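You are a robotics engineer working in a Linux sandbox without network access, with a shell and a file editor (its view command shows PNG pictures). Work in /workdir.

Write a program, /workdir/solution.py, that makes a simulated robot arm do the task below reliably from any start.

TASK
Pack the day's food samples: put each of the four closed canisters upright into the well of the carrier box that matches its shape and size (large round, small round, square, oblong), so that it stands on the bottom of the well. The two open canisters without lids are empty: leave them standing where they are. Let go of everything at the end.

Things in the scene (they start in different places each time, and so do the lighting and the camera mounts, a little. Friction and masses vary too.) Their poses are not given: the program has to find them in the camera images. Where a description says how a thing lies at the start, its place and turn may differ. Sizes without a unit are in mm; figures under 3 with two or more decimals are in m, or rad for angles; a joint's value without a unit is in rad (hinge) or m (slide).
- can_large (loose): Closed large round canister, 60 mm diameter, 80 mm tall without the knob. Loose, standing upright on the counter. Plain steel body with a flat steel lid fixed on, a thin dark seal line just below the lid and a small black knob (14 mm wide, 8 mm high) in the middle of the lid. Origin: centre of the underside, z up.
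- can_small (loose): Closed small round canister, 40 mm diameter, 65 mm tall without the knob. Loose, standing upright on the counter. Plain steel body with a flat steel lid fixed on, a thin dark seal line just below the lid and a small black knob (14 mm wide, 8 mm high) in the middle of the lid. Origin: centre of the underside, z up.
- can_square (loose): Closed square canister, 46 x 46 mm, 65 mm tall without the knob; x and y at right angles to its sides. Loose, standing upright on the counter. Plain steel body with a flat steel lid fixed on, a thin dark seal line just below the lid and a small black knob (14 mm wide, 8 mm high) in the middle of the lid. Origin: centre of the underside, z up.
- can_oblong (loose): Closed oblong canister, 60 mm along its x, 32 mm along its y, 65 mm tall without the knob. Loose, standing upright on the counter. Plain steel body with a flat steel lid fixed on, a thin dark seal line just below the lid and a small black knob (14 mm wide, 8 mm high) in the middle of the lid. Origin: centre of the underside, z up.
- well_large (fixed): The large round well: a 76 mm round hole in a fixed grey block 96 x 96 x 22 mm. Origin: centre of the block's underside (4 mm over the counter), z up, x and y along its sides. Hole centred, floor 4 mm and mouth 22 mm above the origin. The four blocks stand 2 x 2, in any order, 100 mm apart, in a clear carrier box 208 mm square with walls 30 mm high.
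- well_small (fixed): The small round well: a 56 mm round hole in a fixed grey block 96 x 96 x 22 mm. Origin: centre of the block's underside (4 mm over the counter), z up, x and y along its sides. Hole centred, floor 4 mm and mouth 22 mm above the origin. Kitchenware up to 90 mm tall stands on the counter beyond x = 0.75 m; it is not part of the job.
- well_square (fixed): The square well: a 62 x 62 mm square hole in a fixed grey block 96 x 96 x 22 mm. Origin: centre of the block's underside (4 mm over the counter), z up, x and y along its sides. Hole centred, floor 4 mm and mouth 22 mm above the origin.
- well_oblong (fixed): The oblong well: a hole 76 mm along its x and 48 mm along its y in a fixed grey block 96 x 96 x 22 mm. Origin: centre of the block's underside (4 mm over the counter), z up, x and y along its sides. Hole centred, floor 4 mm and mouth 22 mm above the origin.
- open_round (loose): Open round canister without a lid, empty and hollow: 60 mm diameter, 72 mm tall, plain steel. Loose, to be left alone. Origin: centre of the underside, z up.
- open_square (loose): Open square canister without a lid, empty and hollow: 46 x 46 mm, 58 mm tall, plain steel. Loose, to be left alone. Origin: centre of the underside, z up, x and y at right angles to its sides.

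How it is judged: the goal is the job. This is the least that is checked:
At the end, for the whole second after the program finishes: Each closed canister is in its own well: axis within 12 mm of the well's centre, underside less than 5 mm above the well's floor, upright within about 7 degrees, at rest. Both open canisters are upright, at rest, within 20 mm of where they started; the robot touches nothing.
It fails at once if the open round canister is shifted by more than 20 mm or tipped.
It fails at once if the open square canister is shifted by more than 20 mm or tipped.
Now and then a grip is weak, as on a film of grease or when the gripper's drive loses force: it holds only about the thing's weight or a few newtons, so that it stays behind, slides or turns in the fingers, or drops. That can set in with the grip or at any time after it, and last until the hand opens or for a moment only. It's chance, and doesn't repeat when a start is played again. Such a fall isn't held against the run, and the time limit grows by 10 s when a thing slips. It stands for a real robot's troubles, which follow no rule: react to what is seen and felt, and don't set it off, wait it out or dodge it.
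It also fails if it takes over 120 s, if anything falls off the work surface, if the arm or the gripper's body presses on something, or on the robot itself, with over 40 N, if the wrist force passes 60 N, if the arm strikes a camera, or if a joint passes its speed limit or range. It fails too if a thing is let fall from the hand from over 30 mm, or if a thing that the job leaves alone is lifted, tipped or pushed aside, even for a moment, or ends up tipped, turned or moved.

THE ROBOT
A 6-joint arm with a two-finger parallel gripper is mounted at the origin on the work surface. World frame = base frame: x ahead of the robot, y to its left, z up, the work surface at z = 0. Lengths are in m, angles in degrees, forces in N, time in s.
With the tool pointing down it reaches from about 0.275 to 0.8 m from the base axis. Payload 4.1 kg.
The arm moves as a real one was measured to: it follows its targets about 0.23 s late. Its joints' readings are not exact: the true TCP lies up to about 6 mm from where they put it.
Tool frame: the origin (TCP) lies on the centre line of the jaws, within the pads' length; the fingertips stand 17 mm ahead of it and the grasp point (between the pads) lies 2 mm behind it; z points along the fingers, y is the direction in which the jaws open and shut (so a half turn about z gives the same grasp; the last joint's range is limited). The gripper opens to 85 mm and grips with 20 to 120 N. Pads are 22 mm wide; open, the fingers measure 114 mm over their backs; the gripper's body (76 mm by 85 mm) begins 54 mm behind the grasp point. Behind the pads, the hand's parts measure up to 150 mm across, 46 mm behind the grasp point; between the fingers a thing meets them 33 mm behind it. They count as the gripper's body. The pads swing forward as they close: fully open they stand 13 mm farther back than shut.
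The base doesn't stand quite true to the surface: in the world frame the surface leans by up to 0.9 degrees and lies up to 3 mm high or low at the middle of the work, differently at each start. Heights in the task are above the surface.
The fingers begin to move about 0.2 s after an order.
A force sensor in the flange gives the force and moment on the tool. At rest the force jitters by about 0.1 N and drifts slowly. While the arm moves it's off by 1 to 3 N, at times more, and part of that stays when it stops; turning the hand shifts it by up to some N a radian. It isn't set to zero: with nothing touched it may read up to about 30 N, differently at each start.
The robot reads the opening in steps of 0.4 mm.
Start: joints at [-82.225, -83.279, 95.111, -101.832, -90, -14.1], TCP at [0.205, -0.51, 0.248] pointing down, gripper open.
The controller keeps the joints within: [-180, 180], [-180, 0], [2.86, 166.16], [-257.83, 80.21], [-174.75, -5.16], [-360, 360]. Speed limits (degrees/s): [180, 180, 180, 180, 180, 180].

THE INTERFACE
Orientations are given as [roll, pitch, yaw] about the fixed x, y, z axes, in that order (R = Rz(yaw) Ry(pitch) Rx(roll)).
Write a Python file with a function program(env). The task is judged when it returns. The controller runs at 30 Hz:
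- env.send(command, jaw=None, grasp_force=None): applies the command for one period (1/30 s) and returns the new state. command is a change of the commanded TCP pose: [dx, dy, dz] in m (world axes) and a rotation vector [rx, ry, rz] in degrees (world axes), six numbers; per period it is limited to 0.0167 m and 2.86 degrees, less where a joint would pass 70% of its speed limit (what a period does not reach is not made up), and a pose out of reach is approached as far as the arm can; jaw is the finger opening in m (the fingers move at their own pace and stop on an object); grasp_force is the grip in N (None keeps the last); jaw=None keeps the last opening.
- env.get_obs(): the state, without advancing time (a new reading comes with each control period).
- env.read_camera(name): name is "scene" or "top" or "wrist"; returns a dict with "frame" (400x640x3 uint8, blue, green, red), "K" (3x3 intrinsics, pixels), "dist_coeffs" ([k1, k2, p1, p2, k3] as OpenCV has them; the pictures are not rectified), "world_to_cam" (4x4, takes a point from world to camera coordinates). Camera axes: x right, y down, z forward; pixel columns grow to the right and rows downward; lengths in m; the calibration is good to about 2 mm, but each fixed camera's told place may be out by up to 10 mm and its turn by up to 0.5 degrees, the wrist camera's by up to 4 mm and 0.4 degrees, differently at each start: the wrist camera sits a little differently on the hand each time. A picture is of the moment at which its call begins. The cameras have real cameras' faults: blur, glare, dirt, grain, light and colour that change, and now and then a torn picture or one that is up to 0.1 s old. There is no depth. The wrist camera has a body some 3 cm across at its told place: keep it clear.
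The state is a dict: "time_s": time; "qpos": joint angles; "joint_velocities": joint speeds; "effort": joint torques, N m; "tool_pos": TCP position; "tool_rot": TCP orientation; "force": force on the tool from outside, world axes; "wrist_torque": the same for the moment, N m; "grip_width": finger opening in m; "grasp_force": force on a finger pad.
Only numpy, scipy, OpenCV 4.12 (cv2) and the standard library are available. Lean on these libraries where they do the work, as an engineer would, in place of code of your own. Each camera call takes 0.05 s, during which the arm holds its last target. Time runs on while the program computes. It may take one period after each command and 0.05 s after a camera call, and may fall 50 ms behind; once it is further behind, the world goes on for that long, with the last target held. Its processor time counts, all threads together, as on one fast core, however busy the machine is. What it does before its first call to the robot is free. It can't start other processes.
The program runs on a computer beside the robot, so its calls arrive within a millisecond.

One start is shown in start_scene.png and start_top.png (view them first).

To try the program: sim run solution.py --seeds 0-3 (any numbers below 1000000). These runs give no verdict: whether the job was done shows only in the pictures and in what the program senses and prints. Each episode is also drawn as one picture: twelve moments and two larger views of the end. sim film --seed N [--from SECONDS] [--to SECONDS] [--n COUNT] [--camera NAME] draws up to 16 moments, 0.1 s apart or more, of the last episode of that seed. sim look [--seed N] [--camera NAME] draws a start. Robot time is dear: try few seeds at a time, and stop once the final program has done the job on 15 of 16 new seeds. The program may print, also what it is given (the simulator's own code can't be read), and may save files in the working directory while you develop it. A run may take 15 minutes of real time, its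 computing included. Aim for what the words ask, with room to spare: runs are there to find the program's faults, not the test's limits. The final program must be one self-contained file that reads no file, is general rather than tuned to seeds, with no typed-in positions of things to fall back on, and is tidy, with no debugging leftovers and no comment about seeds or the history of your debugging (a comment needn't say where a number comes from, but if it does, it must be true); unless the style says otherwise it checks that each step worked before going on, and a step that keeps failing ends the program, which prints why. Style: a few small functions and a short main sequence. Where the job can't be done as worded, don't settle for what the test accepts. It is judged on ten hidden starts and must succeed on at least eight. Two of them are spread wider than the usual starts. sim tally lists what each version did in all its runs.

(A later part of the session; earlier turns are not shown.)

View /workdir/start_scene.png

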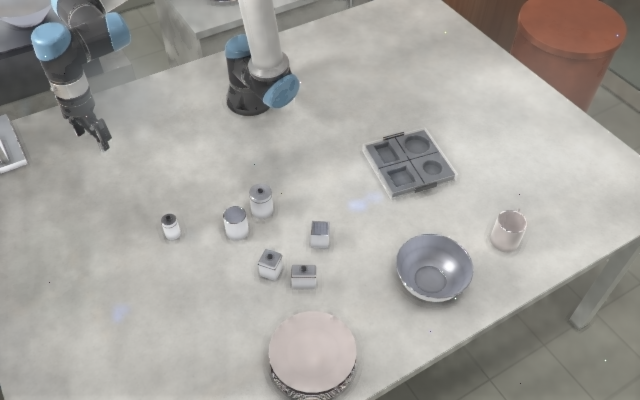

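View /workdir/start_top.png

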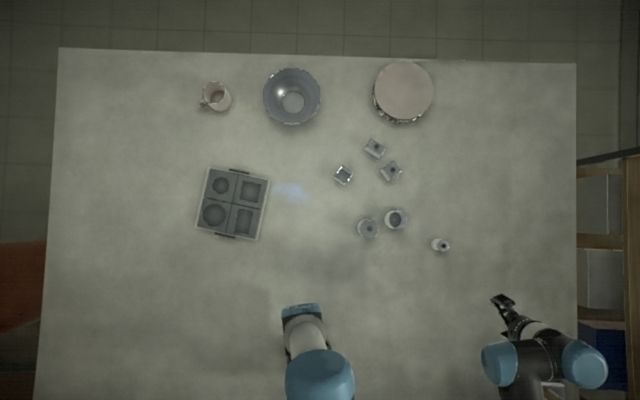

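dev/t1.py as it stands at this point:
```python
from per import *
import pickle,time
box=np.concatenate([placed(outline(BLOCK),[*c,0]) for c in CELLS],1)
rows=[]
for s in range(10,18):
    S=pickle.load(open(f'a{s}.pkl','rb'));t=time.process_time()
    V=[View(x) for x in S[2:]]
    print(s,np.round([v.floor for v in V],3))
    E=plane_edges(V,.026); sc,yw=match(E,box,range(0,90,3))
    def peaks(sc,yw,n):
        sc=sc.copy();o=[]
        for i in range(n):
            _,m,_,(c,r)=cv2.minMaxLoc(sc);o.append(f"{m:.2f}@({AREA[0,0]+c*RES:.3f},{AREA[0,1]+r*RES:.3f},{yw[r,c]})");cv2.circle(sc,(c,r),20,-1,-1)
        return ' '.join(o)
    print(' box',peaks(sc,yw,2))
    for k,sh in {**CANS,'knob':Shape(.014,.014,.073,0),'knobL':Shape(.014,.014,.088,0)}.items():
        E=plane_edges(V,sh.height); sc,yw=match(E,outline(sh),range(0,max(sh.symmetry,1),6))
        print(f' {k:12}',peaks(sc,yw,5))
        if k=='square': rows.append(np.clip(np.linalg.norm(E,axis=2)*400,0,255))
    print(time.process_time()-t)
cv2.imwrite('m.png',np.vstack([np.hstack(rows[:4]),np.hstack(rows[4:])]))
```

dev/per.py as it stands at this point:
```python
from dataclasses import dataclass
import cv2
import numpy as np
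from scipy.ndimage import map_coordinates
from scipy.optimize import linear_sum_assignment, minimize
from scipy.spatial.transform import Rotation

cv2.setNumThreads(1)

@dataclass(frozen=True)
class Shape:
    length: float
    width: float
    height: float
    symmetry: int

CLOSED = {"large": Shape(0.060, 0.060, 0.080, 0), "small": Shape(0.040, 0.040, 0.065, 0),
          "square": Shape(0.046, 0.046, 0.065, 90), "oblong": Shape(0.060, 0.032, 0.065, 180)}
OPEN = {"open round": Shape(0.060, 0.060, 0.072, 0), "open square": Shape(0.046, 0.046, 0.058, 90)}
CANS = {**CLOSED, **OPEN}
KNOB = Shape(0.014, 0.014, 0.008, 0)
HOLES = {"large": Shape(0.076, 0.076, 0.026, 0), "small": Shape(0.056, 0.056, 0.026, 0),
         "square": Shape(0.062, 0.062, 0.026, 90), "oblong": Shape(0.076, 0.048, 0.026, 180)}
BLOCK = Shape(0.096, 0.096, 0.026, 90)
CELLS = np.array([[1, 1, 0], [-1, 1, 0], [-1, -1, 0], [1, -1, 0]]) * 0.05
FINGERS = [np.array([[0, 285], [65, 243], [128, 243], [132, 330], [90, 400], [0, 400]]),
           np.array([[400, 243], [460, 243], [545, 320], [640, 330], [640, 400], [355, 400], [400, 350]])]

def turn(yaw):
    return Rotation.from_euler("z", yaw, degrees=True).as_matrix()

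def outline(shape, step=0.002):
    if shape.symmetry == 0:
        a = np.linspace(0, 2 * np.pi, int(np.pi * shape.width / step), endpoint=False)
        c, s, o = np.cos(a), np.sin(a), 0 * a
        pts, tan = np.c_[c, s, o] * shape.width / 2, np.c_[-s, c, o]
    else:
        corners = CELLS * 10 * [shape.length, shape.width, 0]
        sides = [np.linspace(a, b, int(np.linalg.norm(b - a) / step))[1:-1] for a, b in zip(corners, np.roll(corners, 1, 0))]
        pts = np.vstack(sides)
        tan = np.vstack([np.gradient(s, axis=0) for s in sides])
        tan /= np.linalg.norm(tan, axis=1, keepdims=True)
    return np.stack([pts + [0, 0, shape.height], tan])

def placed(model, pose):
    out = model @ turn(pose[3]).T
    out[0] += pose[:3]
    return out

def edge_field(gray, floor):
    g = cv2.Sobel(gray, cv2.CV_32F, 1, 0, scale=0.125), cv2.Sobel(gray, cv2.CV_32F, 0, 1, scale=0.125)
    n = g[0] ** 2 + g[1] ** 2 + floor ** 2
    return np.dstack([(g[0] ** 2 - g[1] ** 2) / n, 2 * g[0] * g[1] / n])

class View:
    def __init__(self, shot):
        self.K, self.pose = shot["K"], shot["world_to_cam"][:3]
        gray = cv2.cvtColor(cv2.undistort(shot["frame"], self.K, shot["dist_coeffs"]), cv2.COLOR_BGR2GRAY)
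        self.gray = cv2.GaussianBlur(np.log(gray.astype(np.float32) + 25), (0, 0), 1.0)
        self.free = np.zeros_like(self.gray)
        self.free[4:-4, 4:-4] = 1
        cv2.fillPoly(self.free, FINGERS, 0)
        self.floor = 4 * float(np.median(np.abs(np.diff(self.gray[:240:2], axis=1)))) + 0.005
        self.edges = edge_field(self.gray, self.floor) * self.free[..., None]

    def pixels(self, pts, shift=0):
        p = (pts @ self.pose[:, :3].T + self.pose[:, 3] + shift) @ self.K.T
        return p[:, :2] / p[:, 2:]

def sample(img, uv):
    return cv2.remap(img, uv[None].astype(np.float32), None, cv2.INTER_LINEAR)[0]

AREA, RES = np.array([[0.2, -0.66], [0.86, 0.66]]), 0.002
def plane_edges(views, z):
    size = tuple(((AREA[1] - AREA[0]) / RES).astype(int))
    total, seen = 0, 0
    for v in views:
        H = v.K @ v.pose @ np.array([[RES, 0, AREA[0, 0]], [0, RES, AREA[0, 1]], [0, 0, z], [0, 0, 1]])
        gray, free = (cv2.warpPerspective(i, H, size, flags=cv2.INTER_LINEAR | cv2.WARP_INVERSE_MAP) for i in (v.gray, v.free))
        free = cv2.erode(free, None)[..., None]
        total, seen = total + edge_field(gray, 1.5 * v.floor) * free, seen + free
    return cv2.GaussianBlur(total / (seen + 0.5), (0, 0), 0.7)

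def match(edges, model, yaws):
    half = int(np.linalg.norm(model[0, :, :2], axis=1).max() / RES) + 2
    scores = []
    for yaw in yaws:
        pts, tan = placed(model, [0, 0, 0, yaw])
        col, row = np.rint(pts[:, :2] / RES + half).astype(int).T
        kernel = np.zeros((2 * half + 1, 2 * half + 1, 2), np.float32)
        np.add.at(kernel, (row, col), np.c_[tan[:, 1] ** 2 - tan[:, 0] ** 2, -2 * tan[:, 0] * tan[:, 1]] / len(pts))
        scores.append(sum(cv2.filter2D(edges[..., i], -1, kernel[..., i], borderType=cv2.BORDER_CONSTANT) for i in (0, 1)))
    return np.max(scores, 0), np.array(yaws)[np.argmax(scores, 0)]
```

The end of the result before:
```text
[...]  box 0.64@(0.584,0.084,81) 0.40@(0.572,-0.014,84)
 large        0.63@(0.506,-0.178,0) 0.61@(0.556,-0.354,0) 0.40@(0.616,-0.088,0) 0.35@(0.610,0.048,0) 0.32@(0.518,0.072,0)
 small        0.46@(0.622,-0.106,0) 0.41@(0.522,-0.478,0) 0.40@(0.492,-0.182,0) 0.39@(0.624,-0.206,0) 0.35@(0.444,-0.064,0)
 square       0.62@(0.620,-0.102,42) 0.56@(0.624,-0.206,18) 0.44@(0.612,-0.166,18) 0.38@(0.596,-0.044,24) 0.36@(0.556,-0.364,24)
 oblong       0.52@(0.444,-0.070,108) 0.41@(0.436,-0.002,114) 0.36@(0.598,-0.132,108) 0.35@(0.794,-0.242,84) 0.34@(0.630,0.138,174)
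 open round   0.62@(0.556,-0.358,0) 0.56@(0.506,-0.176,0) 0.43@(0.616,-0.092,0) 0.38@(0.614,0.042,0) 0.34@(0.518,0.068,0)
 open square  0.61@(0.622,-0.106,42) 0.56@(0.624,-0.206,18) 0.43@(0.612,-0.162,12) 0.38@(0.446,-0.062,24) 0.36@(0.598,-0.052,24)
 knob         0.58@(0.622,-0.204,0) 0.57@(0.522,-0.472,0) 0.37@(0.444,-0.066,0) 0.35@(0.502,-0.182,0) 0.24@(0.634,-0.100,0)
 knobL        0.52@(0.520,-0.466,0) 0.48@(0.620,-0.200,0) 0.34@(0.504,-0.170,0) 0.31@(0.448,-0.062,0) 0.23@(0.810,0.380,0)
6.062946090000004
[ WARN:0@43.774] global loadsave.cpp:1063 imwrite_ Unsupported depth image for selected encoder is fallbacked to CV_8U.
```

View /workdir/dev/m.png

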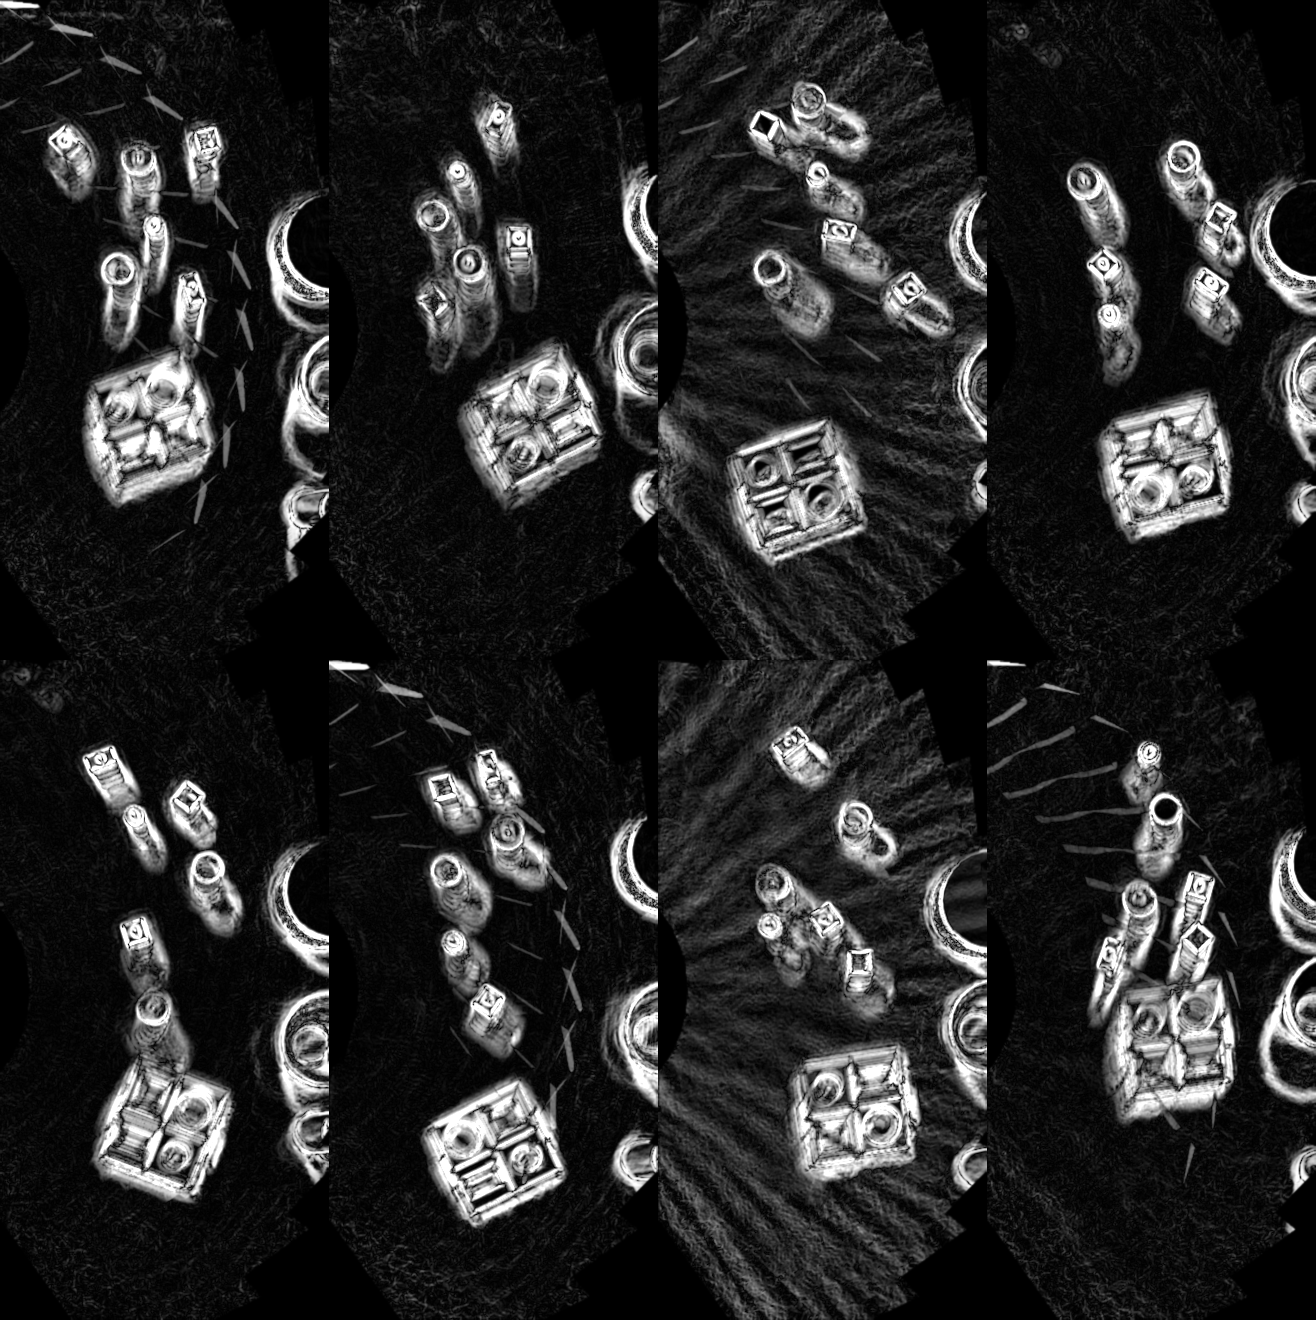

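```bash
cd /workdir/dev; python3 - <<'E'
import re
s=open('per.py').read()
s=s[:s.index('FINGERS =')]+'''FINGERS = [np.array([[0, 270], [55, 232], [138, 232], [142, 335], [105, 400], [0, 400]]),
           np.array([[390, 232], [470, 232], [550, 305], [640, 315], [640, 400], [340, 400], [390, 345]])]
AREA, RES = np.array([[0.2, -0.66], [0.8, 0.6]]), 0.002

'''+s[s.index('def turn'):s.index('def edge_field')]+'''
def edge_field(gray, floor):
    gx, gy = (cv2.Sobel(gray, cv2.CV_32F, *d, scale=0.125) for d in ((1, 0), (0, 1)))
    size = cv2.magnitude(gx, gy) + 1e-6
    scale = 1 / (size * (size + floor))
    return cv2.merge([(gx * gx - gy * gy) * scale, 2 * gx * gy * scale])

def across(tangent):
    tx, ty = tangent[:, 0], tangent[:, 1]
    return np.c_[ty * ty - tx * tx, -2 * tx * ty] / (tx * tx + ty * ty + 1e-12)[:, None]

class View:
    def __init__(self, shot):
        self.K, self.pose = shot["K"], np.array(shot["world_to_cam"][:3])
        gray = cv2.undistort(cv2.cvtColor(shot["frame"], cv2.COLOR_BGR2GRAY), self.K, shot["dist_coeffs"])
        self.gray = cv2.GaussianBlur(np.log(gray.astype(np.float32) + 25), (0, 0), 1.0)
        self.free = np.zeros_like(self.gray)
        self.free[4:-4, 4:-4] = 1
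        cv2.fillPoly(self.free, FINGERS, 0)
        self.floor = 6 * float(np.median(np.abs(np.diff(self.gray[:230:4], axis=1)))) + 0.01
        self.edges = edge_field(self.gray, self.floor) * self.free[..., None]

    def pixels(self, pts, shift=0):
        p = (pts @ self.pose[:, :3].T + (self.pose[:, 3] + shift)) @ self.K.T
        return p[:, :2] / p[:, 2:]

    def sees(self, pts):
        return sample(self.free, self.pixels(pts)).mean()

def sample(img, uv):
    return cv2.remap(img, uv[None].astype(np.float32), None, cv2.INTER_LINEAR)[0]

def plane_edges(views, z):
    size = tuple(np.rint((AREA[1] - AREA[0]) / RES).astype(int))
    plane = np.array([[RES, 0, AREA[0, 0]], [0, RES, AREA[0, 1]], [0, 0, z], [0, 0, 1]])
    total, seen = np.zeros((*size[::-1], 2), np.float32), np.full(size[::-1], 0.5, np.float32)
    for v in views:
        gray, free = (cv2.warpPerspective(img, v.K @ v.pose @ plane, size, flags=cv2.INTER_LINEAR | cv2.WARP_INVERSE_MAP) for img in (v.gray, v.free))
        free = cv2.erode(free, None)
        total += edge_field(gray, v.floor) * cv2.merge([free, free])
        seen += free
    return cv2.GaussianBlur(total / seen[..., None], (0, 0), 0.7)

def search(edges, model, yaws, count):
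    half = int(np.linalg.norm(model[0, :, :2], axis=1).max() / RES) + 2
    scores = []
    for yaw in yaws:
        pts, tangents = placed(model, [0, 0, 0, yaw])
        col, row = np.rint(pts[:, :2] / RES + half).astype(int).T
        kernel = np.zeros((2 * half + 1, 2 * half + 1, 2), np.float32)
        np.add.at(kernel, (row, col), across(tangents))
        scores.append(cv2.matchTemplate(edges, kernel, cv2.TM_CCORR))
    best, poses = np.max(scores, 0), []
    for _ in range(count):
        col, row = cv2.minMaxLoc(best)[3]
        yaw = yaws[np.argmax([s[row, col] for s in scores])]
        poses.append(np.r_[AREA[0] + RES * (np.array([col, row]) + half), 0, yaw])
        cv2.circle(best, (col, row), int(0.04 / RES), 0, -1)
    return poses

def agreement(views, model, pose):
    """returns f(pose, shift)"""
    pts, tangents = placed(model, pose)
    views = [v for v in views if v.sees(pts) > 0.5]
    wanted = [across(v.pixels(pts + 1e-3 * tangents) - v.pixels(pts)) for v in views]
    count = sum(v.sees(pts) for v in views) * len(pts) + 1e-9
    def score(pose, shift=0):
        pts = model[0] @ turn(pose[3]).T + pose[:3]
        return sum(np.vdot(sample(v.edges, v.pixels(pts, shift)), w) for v, w in zip(views, wanted)) / count
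    return score

def climb(score, start, steps):
    n = len(start)
    r = minimize(lambda u: -score(start + u * steps), np.zeros(n), method="Nelder-Mead",
                 options=dict(initial_simplex=np.vstack([np.zeros(n), np.eye(n)]), xatol=0.05, fatol=1e-3, maxfev=60*n))
    return start + r.x * steps, -r.fun

def knob_contrast(views, shape, pose):
    ring = outline(KNOB)[0] * [1, 1, 0]
    top = pose[:3] + [0, 0, shape.height + KNOB.height - 0.002]
    found = [np.percentile(sample(v.gray, v.pixels(top + 1.8 * ring)), 30) - np.median(sample(v.gray, v.pixels(top + 0.5 * ring)))
             for v in views if v.sees(top + 1.8 * ring) > 0.95]
    return np.median(found) if found else 0.0

def can_model(name):
    rim = outline(CANS[name])
    if name in OPEN:
        return rim
    return np.hstack([rim, placed(outline(KNOB), [0, 0, CANS[name].height-0.001, 0])])

def fit_can(views, name, pose):
    return climb(agreement(views, can_model(name), pose), pose, [0.002, 0.002, 0.004, 3 * bool(CANS[name].symmetry)])

BLOCKS = np.hstack([placed(outline(BLOCK), [*c, 0]) for c in CELLS])
'''
s=s.replace('''    return Rotation.from_euler("z", yaw, degrees=True).as_matrix()''','''    return cv2.Rodrigues(np.array([0.0, 0.0, np.radians(yaw)]))[0]''')
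open('per.py','w').write(s)
E
cat > t1.py <<'E'
from per import *
import pickle,time
np.set_printoptions(precision=3,suppress=True,linewidth=150)
for s in range(10,18):
    S=pickle.load(open(f'a{s}.pkl','rb'));t=time.process_time()
    V=[View(x) for x in S[2:]];t1=time.process_time()
    b=search(plane_edges(V,.026),BLOCKS,range(0,90,3),1)[0]
    b,sc=climb(agreement(V,BLOCKS,b),b,[.002,.002,.004,1]);t2=time.process_time()
    print(s,'box',b,sc)
    E={z:plane_edges(V,z) for z in (.063,.076)}
    cn=np.rint((((CELLS*2.05)@turn(b[3]).T+b[:3])[:,:2]-AREA[0])/RES).astype(np.int32)
    for e in E.values(): cv2.fillPoly(e,[cn],0)
    t3=time.process_time()
    for k,sh in CANS.items():
        o=''
        for p in search(E[.076 if sh.height>.07 else .063],can_model(k),range(0,max(sh.symmetry,1),8),3):
            p,sc=fit_can(V,k,p); o+=f' | {p} {sc:.2f} k{knob_contrast(V,sh,p):.2f}'
        print(f' {k:12}',o)
    print(t1-t,t2-t1,t3-t2,time.process_time()-t3)
E
OMP_NUM_THREADS=1 python3 t1.py
```

```text
10 box [ 0.503  0.167  0.003 70.253] 0.6282050981321697
 large         | [ 0.436 -0.118 -0.006  0.   ] 0.52 k-0.03 | [ 0.477 -0.339 -0.002  0.   ] 0.48 k1.24 | [ 0.331 -0.378 -0.014  0.   ] 0.27 k1.07
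 small         | [ 0.508 -0.205  0.006  0.   ] 0.53 k1.31 | [ 0.328 -0.379 -0.003  0.   ] 0.32 k1.07 | [ 0.442 -0.119 -0.003  0.   ] 0.36 k-0.30
 square        | [ 0.329 -0.378 -0.002 49.305] 0.52 k1.10 | [ 0.612 -0.377  0.002 75.688] 0.40 k0.30 | [ 0.608 -0.32   0.003 78.501] 0.24 k-0.07
 oblong        | [ 0.584 -0.084 -0.003 71.476] 0.56 k1.06 | [ 0.765 -0.141 -0.012 75.388] 0.32 k-0.58 | [ 0.512 -0.162  0.001 89.347] 0.27 k-0.07
 open round    | [ 0.436 -0.118  0.002  0.   ] 0.64 k-0.03 | [ 0.476 -0.34   0.001  0.   ] 0.43 k1.25 | [ 0.612 -0.378 -0.021  0.   ] 0.37 k0.19
 open square   | [ 0.329 -0.378  0.003 49.64 ] 0.50 k1.09 | [ 0.615 -0.379  0.004 73.14 ] 0.50 k0.35 | [ 0.607 -0.325  0.001 -1.728] 0.31 k-0.07
0.335669703 0.8924382900000001 0.23687452099999984 2.490021991
11 box [ 0.626  0.166 -0.002 62.453] 0.6257787599216758
 large         | [ 0.481 -0.131 -0.004  0.   ] 0.51 k1.23 | [ 0.406 -0.229 -0.016  0.   ] 0.43 k-0.09 | [ 0.537 -0.425 -0.011  0.   ] 0.32 k1.48
 small         | [ 0.459 -0.314  0.001  0.   ] 0.42 k1.40 | [ 0.579 -0.183 -0.002  0.   ] 0.39 k1.32 | [ 0.415 -0.229 -0.007  0.   ] 0.33 k-0.10
 square        | [ 0.578 -0.184 -0.004 -1.831] 0.47 k1.21 | [ 0.402 -0.062 -0.015 45.492] 0.44 k-0.14 | [ 0.457 -0.317 -0.006 -0.709] 0.27 k1.43
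 oblong        | [  0.539  -0.427  -0.006 113.069] 0.54 k1.49 | [ 0.582 -0.183 -0.003 90.142] 0.24 k0.86 | [ 0.457 -0.316 -0.002 65.57 ] 0.26 k1.46
 open round    | [ 0.481 -0.132  0.004  0.   ] 0.48 k1.19 | [ 0.406 -0.229 -0.008  0.   ] 0.52 k-0.09 | [ 0.533 -0.411 -0.02   0.   ] 0.29 k-0.09
 open square   | [ 0.579 -0.187 -0.006  1.414] 0.38 k1.23 | [ 0.407 -0.059  0.002 45.044] 0.44 k-0.15 | [ 0.413 -0.227  0.008 77.361] 0.24 k-0.06
0.24779088599999977 0.8802372810000003 0.2933347159999995 2.6110938830000006
12 box [ 0.475  0.303  0.008 71.622] 0.591421584096961
 large         | [ 0.428 -0.121 -0.003  0.   ] 0.42 k-0.00 | [ 0.5   -0.453  0.004  0.   ] 0.54 k0.31 | [ 0.688 -0.065  0.019  0.   ] 0.26 k-0.59
 small         | [ 0.517 -0.31   0.01   0.   ] 0.51 k0.54 | [ 0.411 -0.411  0.002  0.   ] 0.35 k0.00 | [ 0.569 -0.192  0.007  0.   ] 0.38 k0.39
 square        | [ 0.412 -0.408  0.002 26.236] 0.52 k0.00 | [ 0.702 -0.084 -0.001 51.974] 0.59 k0.77 | [ 0.426 -0.126  0.003 67.012] 0.22 k-0.01
 oblong        | [ 0.561 -0.198  0.004 11.582] 0.54 k0.67 | [ 0.418 -0.399  0.001 33.636] 0.26 k0.00 | [ 0.521 -0.306  0.    85.285] 0.22 k0.29
 open round    | [ 0.426 -0.12   0.004  0.   ] 0.57 k-0.01 | [ 0.5   -0.453  0.012  0.   ] 0.60 k0.31 | [ 0.7   -0.077 -0.04   0.   ] 0.34 k-0.79
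 open square   | [ 0.412 -0.408  0.009 26.357] 0.65 k0.00 | [ 0.702 -0.085  0.005 51.758] 0.61 k0.79 | [ 0.427 -0.125  0.013 67.959] 0.28 k-0.01
0.16695539300000029 0.8669671579999996 0.283142208000001 2.5429418439999996
13 box [ 0.572  0.256  0.002 76.07 ] 0.7019361067970967
 large         | [ 0.396 -0.294 -0.002  0.   ] 0.60 k1.24 | [ 0.594 -0.346 -0.017  0.   ] 0.58 k-0.03 | [ 0.647 -0.094 -0.013  0.   ] 0.37 k1.42
 small         | [ 0.443 -0.032 -0.002  0.   ] 0.65 k1.32 | [ 0.433 -0.132 -0.     0.   ] 0.48 k1.38 | [ 0.586 -0.338  0.002  0.   ] 0.42 k-0.02
 square        | [ 0.432 -0.131 -0.003 41.204] 0.57 k1.51 | [ 0.669 -0.227 -0.008 31.718] 0.54 k-0.34 | [ 0.443 -0.032 -0.007 42.593] 0.33 k1.58
 oblong        | [ 0.649 -0.095 -0.005 34.855] 0.63 k1.44 | [ 0.444 -0.031 -0.003 39.614] 0.30 k1.56 | [  0.433  -0.132  -0.003 155.608] 0.28 k1.49
 open round    | [ 0.594 -0.346 -0.008  0.   ] 0.69 k-0.08 | [ 0.396 -0.296  0.005  0.   ] 0.60 k1.18 | [ 0.64  -0.086 -0.01   0.   ] 0.35 k-0.34
 open square   | [ 0.429 -0.133  0.004 42.019] 0.58 k1.24 | [ 0.669 -0.228 -0.002 31.8  ] 0.67 k-0.34 | [ 0.652 -0.086  0.001 33.753] 0.35 k0.16
0.1457199350000007 0.7545608660000003 0.24710194300000055 2.252937510999999
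14 box [ 0.535  0.259  0.003 20.71 ] 0.7087760178222542
 large         | [ 0.615 -0.241 -0.002  0.   ] 0.49 k-0.08 | [0.506 0.039 0.002 0.   ] 0.52 k1.24 | [ 0.402 -0.459 -0.009  0.   ] 0.34 k1.34
 small         | [ 0.467 -0.349  0.001  0.   ] 0.56 k1.14 | [ 0.47  -0.115  0.002  0.   ] 0.48 k1.35 | [ 0.61  -0.234  0.006  0.   ] 0.34 k-0.06
 square        | [ 0.471 -0.116  0.    71.456] 0.55 k1.44 | [ 0.576 -0.388 -0.006 39.595] 0.55 k-0.04 | [ 0.598 -0.344 -0.006 43.548] 0.34 k-0.04
 oblong        | [  0.401  -0.462  -0.003 158.792] 0.59 k1.41 | [  0.417  -0.432  -0.006 157.524] 0.39 k-0.05 | [ 0.489 -0.31  -0.001 61.294] 0.31 k0.00
 open round    | [ 0.615 -0.242  0.     0.   ] 0.64 k-0.03 | [0.506 0.038 0.009 0.   ] 0.50 k1.20 | [ 0.421 -0.426 -0.007  0.   ] 0.41 k-0.09
 open square   | [ 0.578 -0.391 -0.007 40.23 ] 0.70 k-0.11 | [ 0.47  -0.12   0.007 70.591] 0.53 k1.16 | [ 0.425 -0.427  0.001 66.817] 0.37 k-0.09
0.1442201890000021 0.7759445969999987 0.2662780500000004 2.6539579889999985
15 box [ 0.541  0.311  0.006 64.048] 0.6871697069595616
 large         | [ 0.555 -0.31   0.002  0.   ] 0.54 k1.04 | [ 0.438 -0.238 -0.009  0.   ] 0.45 k-0.04 | [ 0.517  0.023 -0.009  0.   ] 0.34 k1.14
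 small         | [ 0.446 -0.097  0.     0.   ] 0.51 k0.88 | [0.517 0.022 0.005 0.   ] 0.45 k1.14 | [ 0.442 -0.235 -0.001  0.   ] 0.33 k-0.03
 square        | [ 0.515  0.02   0.006 34.69 ] 0.49 k1.06 | [ 0.428 -0.407 -0.002 77.47 ] 0.46 k-0.07 | [ 0.538 -0.401  0.003 70.302] 0.30 k-0.13
 oblong        | [ 0.521 -0.45  -0.008 73.616] 0.63 k1.03 | [  0.448  -0.374  -0.002 160.024] 0.28 k-0.02 | [  0.517   0.024   0.007 105.579] 0.28 k1.22
 open round    | [ 0.438 -0.238 -0.     0.   ] 0.55 k-0.04 | [ 0.555 -0.31   0.012  0.   ] 0.51 k1.00 | [ 0.516  0.028 -0.003  0.   ] 0.29 k0.67
 open square   | [ 0.428 -0.407  0.005 77.173] 0.57 k-0.07 | [ 0.515  0.018  0.004 35.052] 0.50 k0.96 | [ 0.441 -0.367  0.005 66.973] 0.34 k-0.08
0.16634317900000184 0.8788334219999996 0.28192659400000153 2.7170716889999973
16 box [ 0.602  0.227  0.005 81.226] 0.6720654073018056
 large         | [ 0.596 -0.34  -0.006  0.   ] 0.54 k0.19 | [ 0.431 -0.208  0.005  0.   ] 0.50 k0.86 | [ 0.464 -0.493 -0.004  0.   ] 0.36 k1.23
 small         | [ 0.422 -0.13   0.005  0.   ] 0.54 k1.02 | [ 0.534 -0.141  0.006  0.   ] 0.45 k1.22 | [ 0.586 -0.331  0.028  0.   ] 0.39 k-0.26
 square        | [ 0.535 -0.141  0.008 57.327] 0.55 k1.22 | [ 0.602 -0.053  0.001 -2.304] 0.43 k-0.21 | [ 0.591 -0.347  0.003  4.1  ] 0.25 k-0.08
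 oblong        | [  0.463  -0.496   0.002 144.127] 0.53 k1.03 | [ 0.6   -0.046  0.004 90.216] 0.33 k-0.13 | [  0.5    -0.454  -0.01  132.341] 0.27 k-0.03
 open round    | [ 0.596 -0.342 -0.002  0.   ] 0.63 k0.24 | [ 0.43  -0.208  0.012  0.   ] 0.52 k0.84 | [ 0.464 -0.494  0.004  0.   ] 0.31 k1.18
 open square   | [ 0.603 -0.058  0.006 -1.975] 0.55 k-0.20 | [ 0.534 -0.144  0.012 55.267] 0.54 k1.14 | [ 0.59  -0.348  0.008  3.531] 0.32 k-0.08
0.15175018799999762 0.825210730000002 0.27923740399999986 2.505956875999999
17 box [ 0.582  0.087  0.008 82.267] 0.7194317575381199
 large         | [ 0.506 -0.177 -0.002  0.   ] 0.47 k0.37 | [ 0.556 -0.356 -0.004  0.   ] 0.52 k0.00 | [ 0.617 -0.092 -0.01   0.   ] 0.32 k0.00
 small         | [ 0.523 -0.477 -0.001  0.   ] 0.46 k1.27 | [ 0.623 -0.206  0.005  0.   ] 0.44 k0.99 | [ 0.62  -0.105  0.001  0.   ] 0.33 k-0.03
 square        | [ 0.623 -0.206  0.001 15.955] 0.60 k0.98 | [ 0.619 -0.104 -0.    43.784] 0.51 k-0.01 | [ 0.612 -0.168  0.    16.676] 0.34 k-0.24
 oblong        | [  0.445  -0.073  -0.003 108.456] 0.44 k0.39 | [  0.437  -0.003  -0.002 111.535] 0.32 k0.06 | [  0.598  -0.133  -0.002 110.155] 0.28 k-0.05
 open round    | [ 0.556 -0.356  0.003  0.   ] 0.63 k0.00 | [ 0.506 -0.177  0.007  0.   ] 0.52 k0.36 | [ 0.617 -0.092 -0.002  0.   ] 0.38 k0.00
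 open square   | [ 0.619 -0.104  0.007 43.604] 0.64 k-0.01 | [ 0.623 -0.204  0.005 16.308] 0.60 k0.87 | [ 0.612 -0.162 -0.001 14.605] 0.44 k-0.19
0.1677477300000021 0.8682012489999984 0.27613242400000004 2.483082974000002
```

```bash
cd /workdir/dev; cat > man.py <<'E'

class Failure(Exception):
    pass

def survey(arm):
    views = []
    for azimuth in range(-55, 56, 10):
        arm.move(turn(azimuth) @ [0.55, 0, 0.42], azimuth + 90)
        views.append(arm.look(settle=0.3))
    return views

def find_cans(views, box):
    planes = {z: plane_edges(views, z) for z in (0.063, 0.076)}
    corners = (2.05 * CELLS @ turn(box[3]).T + box[:3])[:, :2]
    for edges in planes.values():
        cv2.fillPoly(edges, [np.rint((corners - AREA[0]) / RES).astype(np.int32)], 0)
    options = []
    for name, shape in CANS.items():
        edges = planes[min(planes, key=lambda z: abs(z - shape.height))]
        fits = [fit_can(views, name, p) for p in search(edges, can_model(name), range(0, shape.symmetry or 1, 8), 3)]
        sign = 1 if name in CLOSED else -1
        options.append([(p, s + sign * 0.3 * np.clip(knob_contrast(views, shape, p), 0, 0.6)) for p, s in fits])
    apart = [c for c in product(*options) if pdist([p[:2] for p, _ in c]).min() > 0.05]
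    best = max(apart, key=lambda c: sum(s for _, s in c))
    print({n: (p, round(float(s),2)) for n, (p, s) in zip(CANS, best)})
    return {name: pose for name, (pose, _) in zip(CANS, best)}

def measure_wells(arm, box):
    views = []
    for yaw in np.degrees(np.arctan2(box[1], box[0])) + np.array([90, 0, -90]):
        arm.move(box[:3] + turn(yaw) @ [0.03, 0, 0.27], yaw)
        views.append(arm.look())
    model = BLOCKS
    def fit(model, start, k):
        score = agreement(views, model, start[:4])
        return climb(lambda p: score(p[:4], np.r_[p[4:], 0]), start, k*np.array([0.002, 0.002, 0.003, 0.7, 0.002, 0.002]))
    state, s0 = fit(BLOCKS, np.r_[box, 0, 0], 1)
    def hole(name, cell):
        options = [placed(outline(HOLES[name]), [*cell, yaw]) for yaw in (0, 90)]
        scores = [agreement(views, m, state[:4])(state[:4], np.r_[state[4:], 0]) for m in options]
        return max(scores), 90 * np.argmax(scores)
    table = np.array([[hole(n, c) for c in CELLS] for n in HOLES])
    rows, cols = linear_sum_assignment(table[..., 0], maximize=True)
    layout = {n: np.r_[CELLS[c], table[r, c, 1]] for n, r, c in zip(HOLES, rows, cols)}
    print(box, state, s0); print(table[...,0])
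    state, s1 = fit(np.hstack([BLOCKS] + [placed(outline(HOLES[n]), p) for n, p in layout.items()]), state, 0.5)
    print(state, s1)
    arm.camera_shift = np.r_[state[4:], 0]
    return {n: np.r_[turn(state[3]) @ p[:3] + state[:3] + [0, 0, FLOOR], state[3] + p[3]] for n, p in layout.items()}

FLOOR = 0.008
GRIP_DEPTH = 0.016
def wrap(a, period=360):
    return (a + period / 2) % period - period / 2

class Arm:
    def __init__(self, env):
        self.env, self.state = env, env.get_obs()
        self.pos, self.yaw = np.array(self.state["tool_pos"]), self.state["tool_rot"][2]
        self.camera_shift = np.zeros(3)

    def step(self, dpos=(0, 0, 0), dyaw=0, **grip):
        self.state = self.env.send([*dpos, 0, 0, dyaw], **grip)
        self.pos, self.yaw = self.pos + dpos, self.yaw + dyaw

    def wait(self, seconds):
        for _ in range(round(seconds * 30)):
            self.step()

    def move(self, pos, yaw=None, speed=0.4):
        dpos, dyaw = pos - self.pos, 0 if yaw is None else yaw - self.yaw
        n = int(30 * 1.57 * max(np.linalg.norm(dpos) / speed, abs(dyaw) / 80, 0.2))
        for part in np.diff(-np.cos(np.linspace(0, np.pi, n + 2)) / 2):
            self.step(dpos * part, dyaw * part)

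    def look(self, settle=0.45):
        self.wait(settle)
        view = View(self.env.read_camera("wrist"))
        view.pose[:, 3] += self.camera_shift
        return view

    def jaw(self, opening):
        self.step(jaw=opening, grasp_force=40)
        self.wait(0.3)
        widths = []
        while len(widths) < 60 and (len(widths) < 5 or np.ptp(widths[-5:]) > 0.0005):
            self.step()
            widths.append(self.state["grip_width"])
        return widths[-1]

    def touch_down(self, limit):
        self.wait(0.35)
        rest = self.state["force"][2]
        while self.pos[2] > limit:
            self.step([0, 0, -0.0004])
            if self.state["force"][2] - rest > 5:
                print('touch', self.state["tool_pos"][2]-limit)
                self.step([0, 0, self.state["tool_pos"][2] - self.pos[2]])
                return True
        return False

def clearance(pos, yaw, opening, others):
    gaps = [1.0]
    for name, pose in others.items():
        rim = (placed(outline(CANS[name]), pose)[0] - pos) @ turn(yaw)
        up = rim[0, 2]
        half = [np.interp(up, [10e-3, 25e-3], [0.011, 0.02]),
                np.interp(up, [0, 0.046], [opening / 2 + 0.016, 0.064 + 0.13 * opening])]
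        gaps.append(np.linalg.norm(np.maximum(abs(rim[:, :2]) - half, 0), axis=1).min())
    return min(gaps)

def best_yaw(options, now, pos, opening, others):
    azimuth = np.degrees(np.arctan2(pos[1], pos[0]))
    options = azimuth + wrap(np.array(options) - azimuth)
    return max(options, key=lambda y: min(clearance(pos, y, opening, others), 0.02) - 3e-5 * abs(y - now))

def program(env):
    np.set_printoptions(precision=4, suppress=True, linewidth=200)
    arm = Arm(env)
    views = survey(arm)
    box = search(plane_edges(views, BLOCK.height), BLOCKS, range(0, 90, 3), 1)[0]
    box, _ = climb(agreement(views, BLOCKS, box), box, [0.002, 0.002, 0.004, 1])
    wells = measure_wells(arm, box)
    for v in views: v.pose[:, 3] += arm.camera_shift
    cans = find_cans(views, box)
    for name in ("small", "square", "oblong", "large"):
        shape, pose = CANS[name], cans.pop(name)
        up = np.array([0, 0, shape.height - GRIP_DEPTH])
        opening = min(shape.width + 0.022, 0.085)
        turns = np.arange(0, 360, shape.symmetry or 10)
        yaw = best_yaw(pose[3] + turns, arm.yaw, pose[:3] + up, opening, cans)
        vs = []
        for off in ([-0.04, 0, 0.14], [0.02, 0, 0.085]):
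            arm.move(pose[:3] + up + turn(yaw) @ off, yaw)
            vs.append(arm.look())
        old = pose
        pose, s = fit_can(vs, name, pose)
        print(arm.state['time_s'], name, pose, pose - old, s, knob_contrast(vs, shape, pose), clearance(pose[:3]+up, yaw, opening, cans))
        yaw = best_yaw(pose[3] + turns, arm.yaw, pose[:3] + up, opening, cans)
        arm.step(jaw=opening)
        arm.move(pose[:3] + up + [0, 0, 0.06], yaw)
        arm.move(pose[:3] + up, speed=0.15)
        arm.wait(0.1)
        print('width', arm.jaw(0), arm.state['grasp_force'])
        arm.look(0)
        arm.move(arm.pos + [0, 0, 0.11], speed=0.3)
        arm.look(0.1)
        well = wells[name]
        yaw = best_yaw(well[3] + turns, arm.yaw, well[:3] + up, opening, cans)
        arm.move(well[:3] + up + [0, 0, 0.105], yaw, speed=0.3)
        arm.move(well[:3] + up + [0, 0, 0.04], speed=0.2)
        arm.look(0.3)
        print('width', arm.state['grip_width'], arm.state['grasp_force'])
        arm.move(well[:3] + up + [0, 0, 0.007], speed=0.08)
        arm.touch_down(well[2] + up[2] - 0.01)
        arm.jaw(opening)
        arm.move(well[:3] + up + [0, 0, 0.06], speed=0.2)
        arm.step(jaw=0.085)
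        arm.move(well[:3] + up + [0, 0, 0.12])
        vs = [arm.look()]
        cans[name], s = fit_can(vs, name, np.r_[well[:3], well[3]])
        print('placed', cans[name] - well, s)
E
cat > wrap.py <<'E'

_program = program
def program(env):
    import pickle
    class Rec:
        log=[];shots=[]
        def get_obs(s): return env.get_obs()
        def send(s,c,**k):
            o=env.send(c,**k); s.log.append(dict(o,cmd=np.array(c),**k)); return o
        def read_camera(s,n):
            d=env.read_camera(n); s.shots.append(dict(d,obs=env.get_obs(),name=n)); return d
    np.set_printoptions(precision=4, suppress=True, linewidth=200)
    r=Rec(); n=int(abs(env.get_obs()['force'][0])*1e6)%1000000
    try: _program(r)
    finally:
        print('LOG',n); pickle.dump((r.shots,r.log),open(f'dev/log_{n}.pkl','wb'))
E
sed -i 's/^import cv2/from itertools import product\nimport cv2/; s/^from scipy.ndimage.*/from scipy.spatial.distance import pdist/' per.py
cat per.py man.py wrap.py > v1.py; cd ..; sim run dev/v1.py --seeds 10-13
```

```text
seed 10: ran (69.98 s, 0.92 s of it while the program computed)
  peaks (forces smoothed over 0.04 s; joint_speed as a share of its limit): {'wrist_N': 21.14, 'joint_speed': 0.43}
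  printed:
    [ 0.5032  0.1684  0.0074 70.0867] [ 0.505   0.1687  0.0068 70.1602 -0.0028 -0.    ] 0.6687969498021112
    [[ 0.1689 -0.0007  0.8164  0.0869]
     [ 0.2944  0.8273  0.418   0.4416]
     [ 0.0393  0.183   0.284   0.7734]
     [ 0.7623  0.1383  0.2708  0.0389]]
    [ 0.5045  0.169   0.0043 70.2698 -0.0025  0.0008] 0.7353186401779483
    {'large': (array([ 0.4797, -0.3388, -0.0016,  0.    ]), 0.68), 'small': (array([ 0.5105, -0.2057,  0.0038,  0.    ]), 0.73), 'square': (array([ 0.3316, -0.3784, -0.001 , 48.9128]), 0.7), 'oblong': (array([ 0.5854, -0.0813,  0.0014, 72.0025]), 0.74), 'open round': (array([ 0.4385, -0.118 ,  0.0013,  0.    ]), 0.65), 'open square': (array([ 0.6215, -0.3852, -0.0149, 76.194 ]), 0.52)}
    20.5417 small [ 0.5088 -0.2076  0.0003  0.    ] [-0.0017 -0.0019 -0.0035  0.    ] 0.6005402560333684 1.0199232 0.05890132458346116
    width 0.039105 40.923841441981494
    width 0.039105 40.297222710214555
    touch 0.008595662981218909
    placed [-0.0005  0.0016 -0.01    0.    ] 0.6924509641467301
    32.975 square [ 0.3313 -0.3782  0.0001 50.2674] [-0.0003  0.0002  0.0012  1.3546] 0.5984263612872068 1.0573366 0.06103492449983777
    width 0.045425 44.06563460826874
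    width 0.045425 43.00579011440277
    touch 0.008194651505810828
    placed [-0.     -0.0012 -0.0023  0.2328] 0.7533619781110181
    46.5417 oblong [ 0.5854 -0.0824  0.     72.4106] [-0.     -0.0011 -0.0013  0.4081] 0.6548651562649634 0.9674219 0.06276671551027913
    width 0.0316 42.20612704753876
    width 0.0316 41.042956709861755
    touch 0.008787681874372316
    placed [ 0.0001 -0.0013 -0.0018 -0.6333] 0.784729945558208
    59.0083 large [ 0.479  -0.3385  0.0002  0.    ] [-0.0007  0.0003  0.0018  0.    ] 0.6465734316351694 1.175354 0.11377723591367113
    width 0.058855 44.27078737760894
    width 0.058855 43.76712252153084
    touch 0.008441613683159668
    placed [-0.0006  0.0001 -0.0064  0.    ] 0.801186493726196
    LOG 144567
seed 11: ran (71.1 s, 0.95 s of it while the program computed)
  peaks (forces smoothed over 0.04 s; joint_speed as a share of its limit): {'wrist_N': 13.36, 'joint_speed': 0.6}
  printed:
    [ 0.6256  0.1658 -0.0012 62.5841] [ 0.6191  0.166   0.0025 63.0651  0.0027  0.    ] 0.6612360411701765
    [[0.0053 0.0873 0.7551 0.1452]
     [0.7176 0.4036 0.4175 0.1975]
     [0.1405 0.7249 0.351  0.0654]
     [0.1555 0.019  0.2618 0.6613]]
    [ 0.6194  0.1656 -0.0009 63.1484  0.0027  0.0017] 0.7134697493357779
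    {'large': (array([ 0.478 , -0.1294, -0.0034,  0.    ]), 0.71), 'small': (array([ 0.4545, -0.3156, -0.0039,  0.    ]), 0.65), 'square': (array([ 0.5771, -0.1807, -0.0012, -1.3266]), 0.63), 'oblong': (array([  0.5378,  -0.423 ,  -0.0032, 112.4108]), 0.66), 'open round': (array([ 0.4042, -0.2261, -0.0062,  0.    ]), 0.51), 'open square': (array([ 0.3998, -0.0596, -0.0066, 44.9309]), 0.55)}
    21.4333 small [ 0.4535 -0.3143 -0.006   0.    ] [-0.001   0.0013 -0.0021  0.    ] 0.41308797565307154 1.0776788 0.046695109413510696
    width 0.039105 41.22120059095323
    width 0.039105 40.39131397348683
    touch 0.004527428247744991
    placed [-0.0006  0.004  -0.0086  0.    ] 0.765922797995169
    34.9667 square [ 0.5726 -0.1794 -0.0056 -1.0359] [-0.0045  0.0013 -0.0044  0.2907] 0.5161814561670044 1.4052619 0.045717813294120446
    width 0.045425 44.09854710102081
    width 0.045425 43.15724194049835
    touch 0.0041286782170602485
    placed [ 0.0017 -0.001  -0.0039  1.3541] 0.7347647726684187
    47.6667 oblong [  0.5353  -0.4205  -0.0014 112.5599] [-0.0025  0.0025  0.0018  0.1491] 0.5041907740882774 1.3633319 0.18371745981237542
    width 0.0316 41.50418400764465
    width 0.0316 40.70914149284363
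    touch 0.008097835251236273
    placed [ 0.0007 -0.0006 -0.0012 -0.1023] 0.863925940714918
    61.0667 large [ 0.475  -0.1264 -0.0041  0.    ] [-0.003   0.003  -0.0007  0.    ] 0.5181506534320746 1.3024638 0.032498866884813724
    width 0.058855 44.58763149683364
    width 0.058855 43.44534341013059
    touch 0.008642128037496484
    placed [ 0.0008 -0.0007 -0.0022  0.    ] 0.8642580369774653
    LOG 701794
seed 12: stopped at 35.90 s: the arm or the gripper's body pressed on something with over 40 N (gripper body on can_square_c0) (35.9 s, 0.92 s of it while the program computed)
  peaks (forces smoothed over 0.04 s; joint_speed as a share of its limit): {'wrist_N': 17.92, 'joint_speed': 0.42}
  printed:
    [ 0.4748  0.303   0.0083 71.6141] [ 0.4778  0.3008  0.0099 71.6482  0.0002 -0.0033] 0.5760265401946434
    [[ 0.0981  0.0102  0.1208  0.5281]
     [ 0.1794  0.7657  0.2025  0.1544]
     [ 0.5635  0.1468 -0.0307  0.1631]
     [ 0.0282  0.0869  0.6996  0.1742]]
    [ 0.4773  0.3002  0.0038 71.7262  0.     -0.0016] 0.6661230466896986
    {'large': (array([ 0.4984, -0.4527,  0.0102,  0.    ]), 0.68), 'small': (array([ 0.516 , -0.3129,  0.002 ,  0.    ]), 0.6), 'square': (array([ 0.7055, -0.089 , -0.0127, 53.6094]), 0.84), 'oblong': (array([ 0.5614, -0.1989,  0.0059,  9.9711]), 0.73), 'open round': (array([ 0.4258, -0.1209,  0.0046,  0.    ]), 0.56), 'open square': (array([ 0.4111, -0.4101,  0.0085, 26.7459]), 0.66)}
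    21.125 small [ 0.5168 -0.3116  0.0079  0.    ] [0.0008 0.0013 0.0059 0.    ] 0.4338993911037917 0.39480352 0.055980074456937666
    width 0.03871 41.106720976531506
    width 0.03871 40.417631110176444
    touch 0.00884338835380672
    placed [-0.0007  0.0005 -0.0077  0.    ] 0.7393946676319265
    34.3917 square [ 0.7078 -0.0864 -0.0165 53.5694] [ 0.0024  0.0026 -0.0038 -0.04  ] 0.2581942266945158 -0.38257527 0.07979470637152937
    LOG 769899
seed 13: ran (68.73 s, 0.98 s of it while the program computed)
  peaks (forces smoothed over 0.04 s; joint_speed as a share of its limit): {'wrist_N': 15.66, 'joint_speed': 0.51}
  printed:
    [ 0.5717  0.256   0.003  76.1128] [ 0.5681  0.252   0.0067 76.4903  0.0035 -0.0022] 0.7326768371631217
    [[ 0.8535  0.1446  0.0924 -0.0069]
     [ 0.4627  0.3018  0.4542  0.8657]
     [ 0.3166 -0.0461  0.8524  0.2157]
     [ 0.2989  0.8561  0.0644  0.1343]]
    [ 0.5681  0.252   0.0067 76.4691  0.0036 -0.0023] 0.7839573333292025
    {'large': (array([ 0.3932, -0.2955, -0.    ,  0.    ]), 0.75), 'small': (array([ 0.4401, -0.0329,  0.0022,  0.    ]), 0.8), 'square': (array([ 0.4281, -0.1352, -0.0044, 42.9489]), 0.74), 'oblong': (array([ 0.6446, -0.0957, -0.0003, 34.442 ]), 0.81), 'open round': (array([ 0.5886, -0.3451, -0.001 ,  0.    ]), 0.62), 'open square': (array([ 0.6639, -0.2275,  0.0025, 30.7718]), 0.64)}
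    20.4 small [ 0.44   -0.0318  0.0042  0.    ] [-0.0001  0.0011  0.002   0.    ] 0.6218821177784721 1.4414037 0.052800355150520006
    width 0.039105 39.88167681964114
    width 0.039105 40.382013749331236
    touch 0.00991430797657255
    placed [ 0.0006  0.0014 -0.0072  0.    ] 0.822662621706887
    32.5667 square [ 0.4278 -0.1331  0.0025 42.5993] [-0.0003  0.0021  0.0069 -0.3496] 0.6890871747817979 1.3359324 0.07407041603731268
    width 0.045425 43.79744589328766
    width 0.045425 42.24634408950806
    touch 0.007706745714642367
    placed [ 0.0005 -0.0002 -0.0005 -0.2337] 0.7840385111941928
    44.3667 oblong [ 0.6421 -0.096   0.0031 34.4524] [-0.0026 -0.0003  0.0034  0.0104] 0.7207737026822437 1.4515581 0.05595476159524242
    width 0.0316 40.81884562969208
    width 0.0316 40.0485223531723
    touch 0.008500281752901642
    placed [-0.     -0.0002 -0.0031 -0.2256] 0.7923814202583942
    56.8 large [ 0.3907 -0.2916  0.0007  0.    ] [-0.0025  0.0039  0.0007  0.    ] 0.582122473754328 1.3574525 0.16326092409652945
    width 0.059250000000000004 42.91857880773023
    width 0.058855 44.017871216638014
    touch 0.00731948730138704
    placed [ 0.0008 -0.0008 -0.0034  0.    ] 0.7571268757425059
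    LOG 761437
seed 10 drawn, picture: /workdir/pics/film_19_10.png
seed 11 drawn, picture: /workdir/pics/film_19_11.png
seed 12 drawn, picture: /workdir/pics/film_19_12.png
seed 13 drawn, picture: /workdir/pics/film_19_13.png
4 run
```

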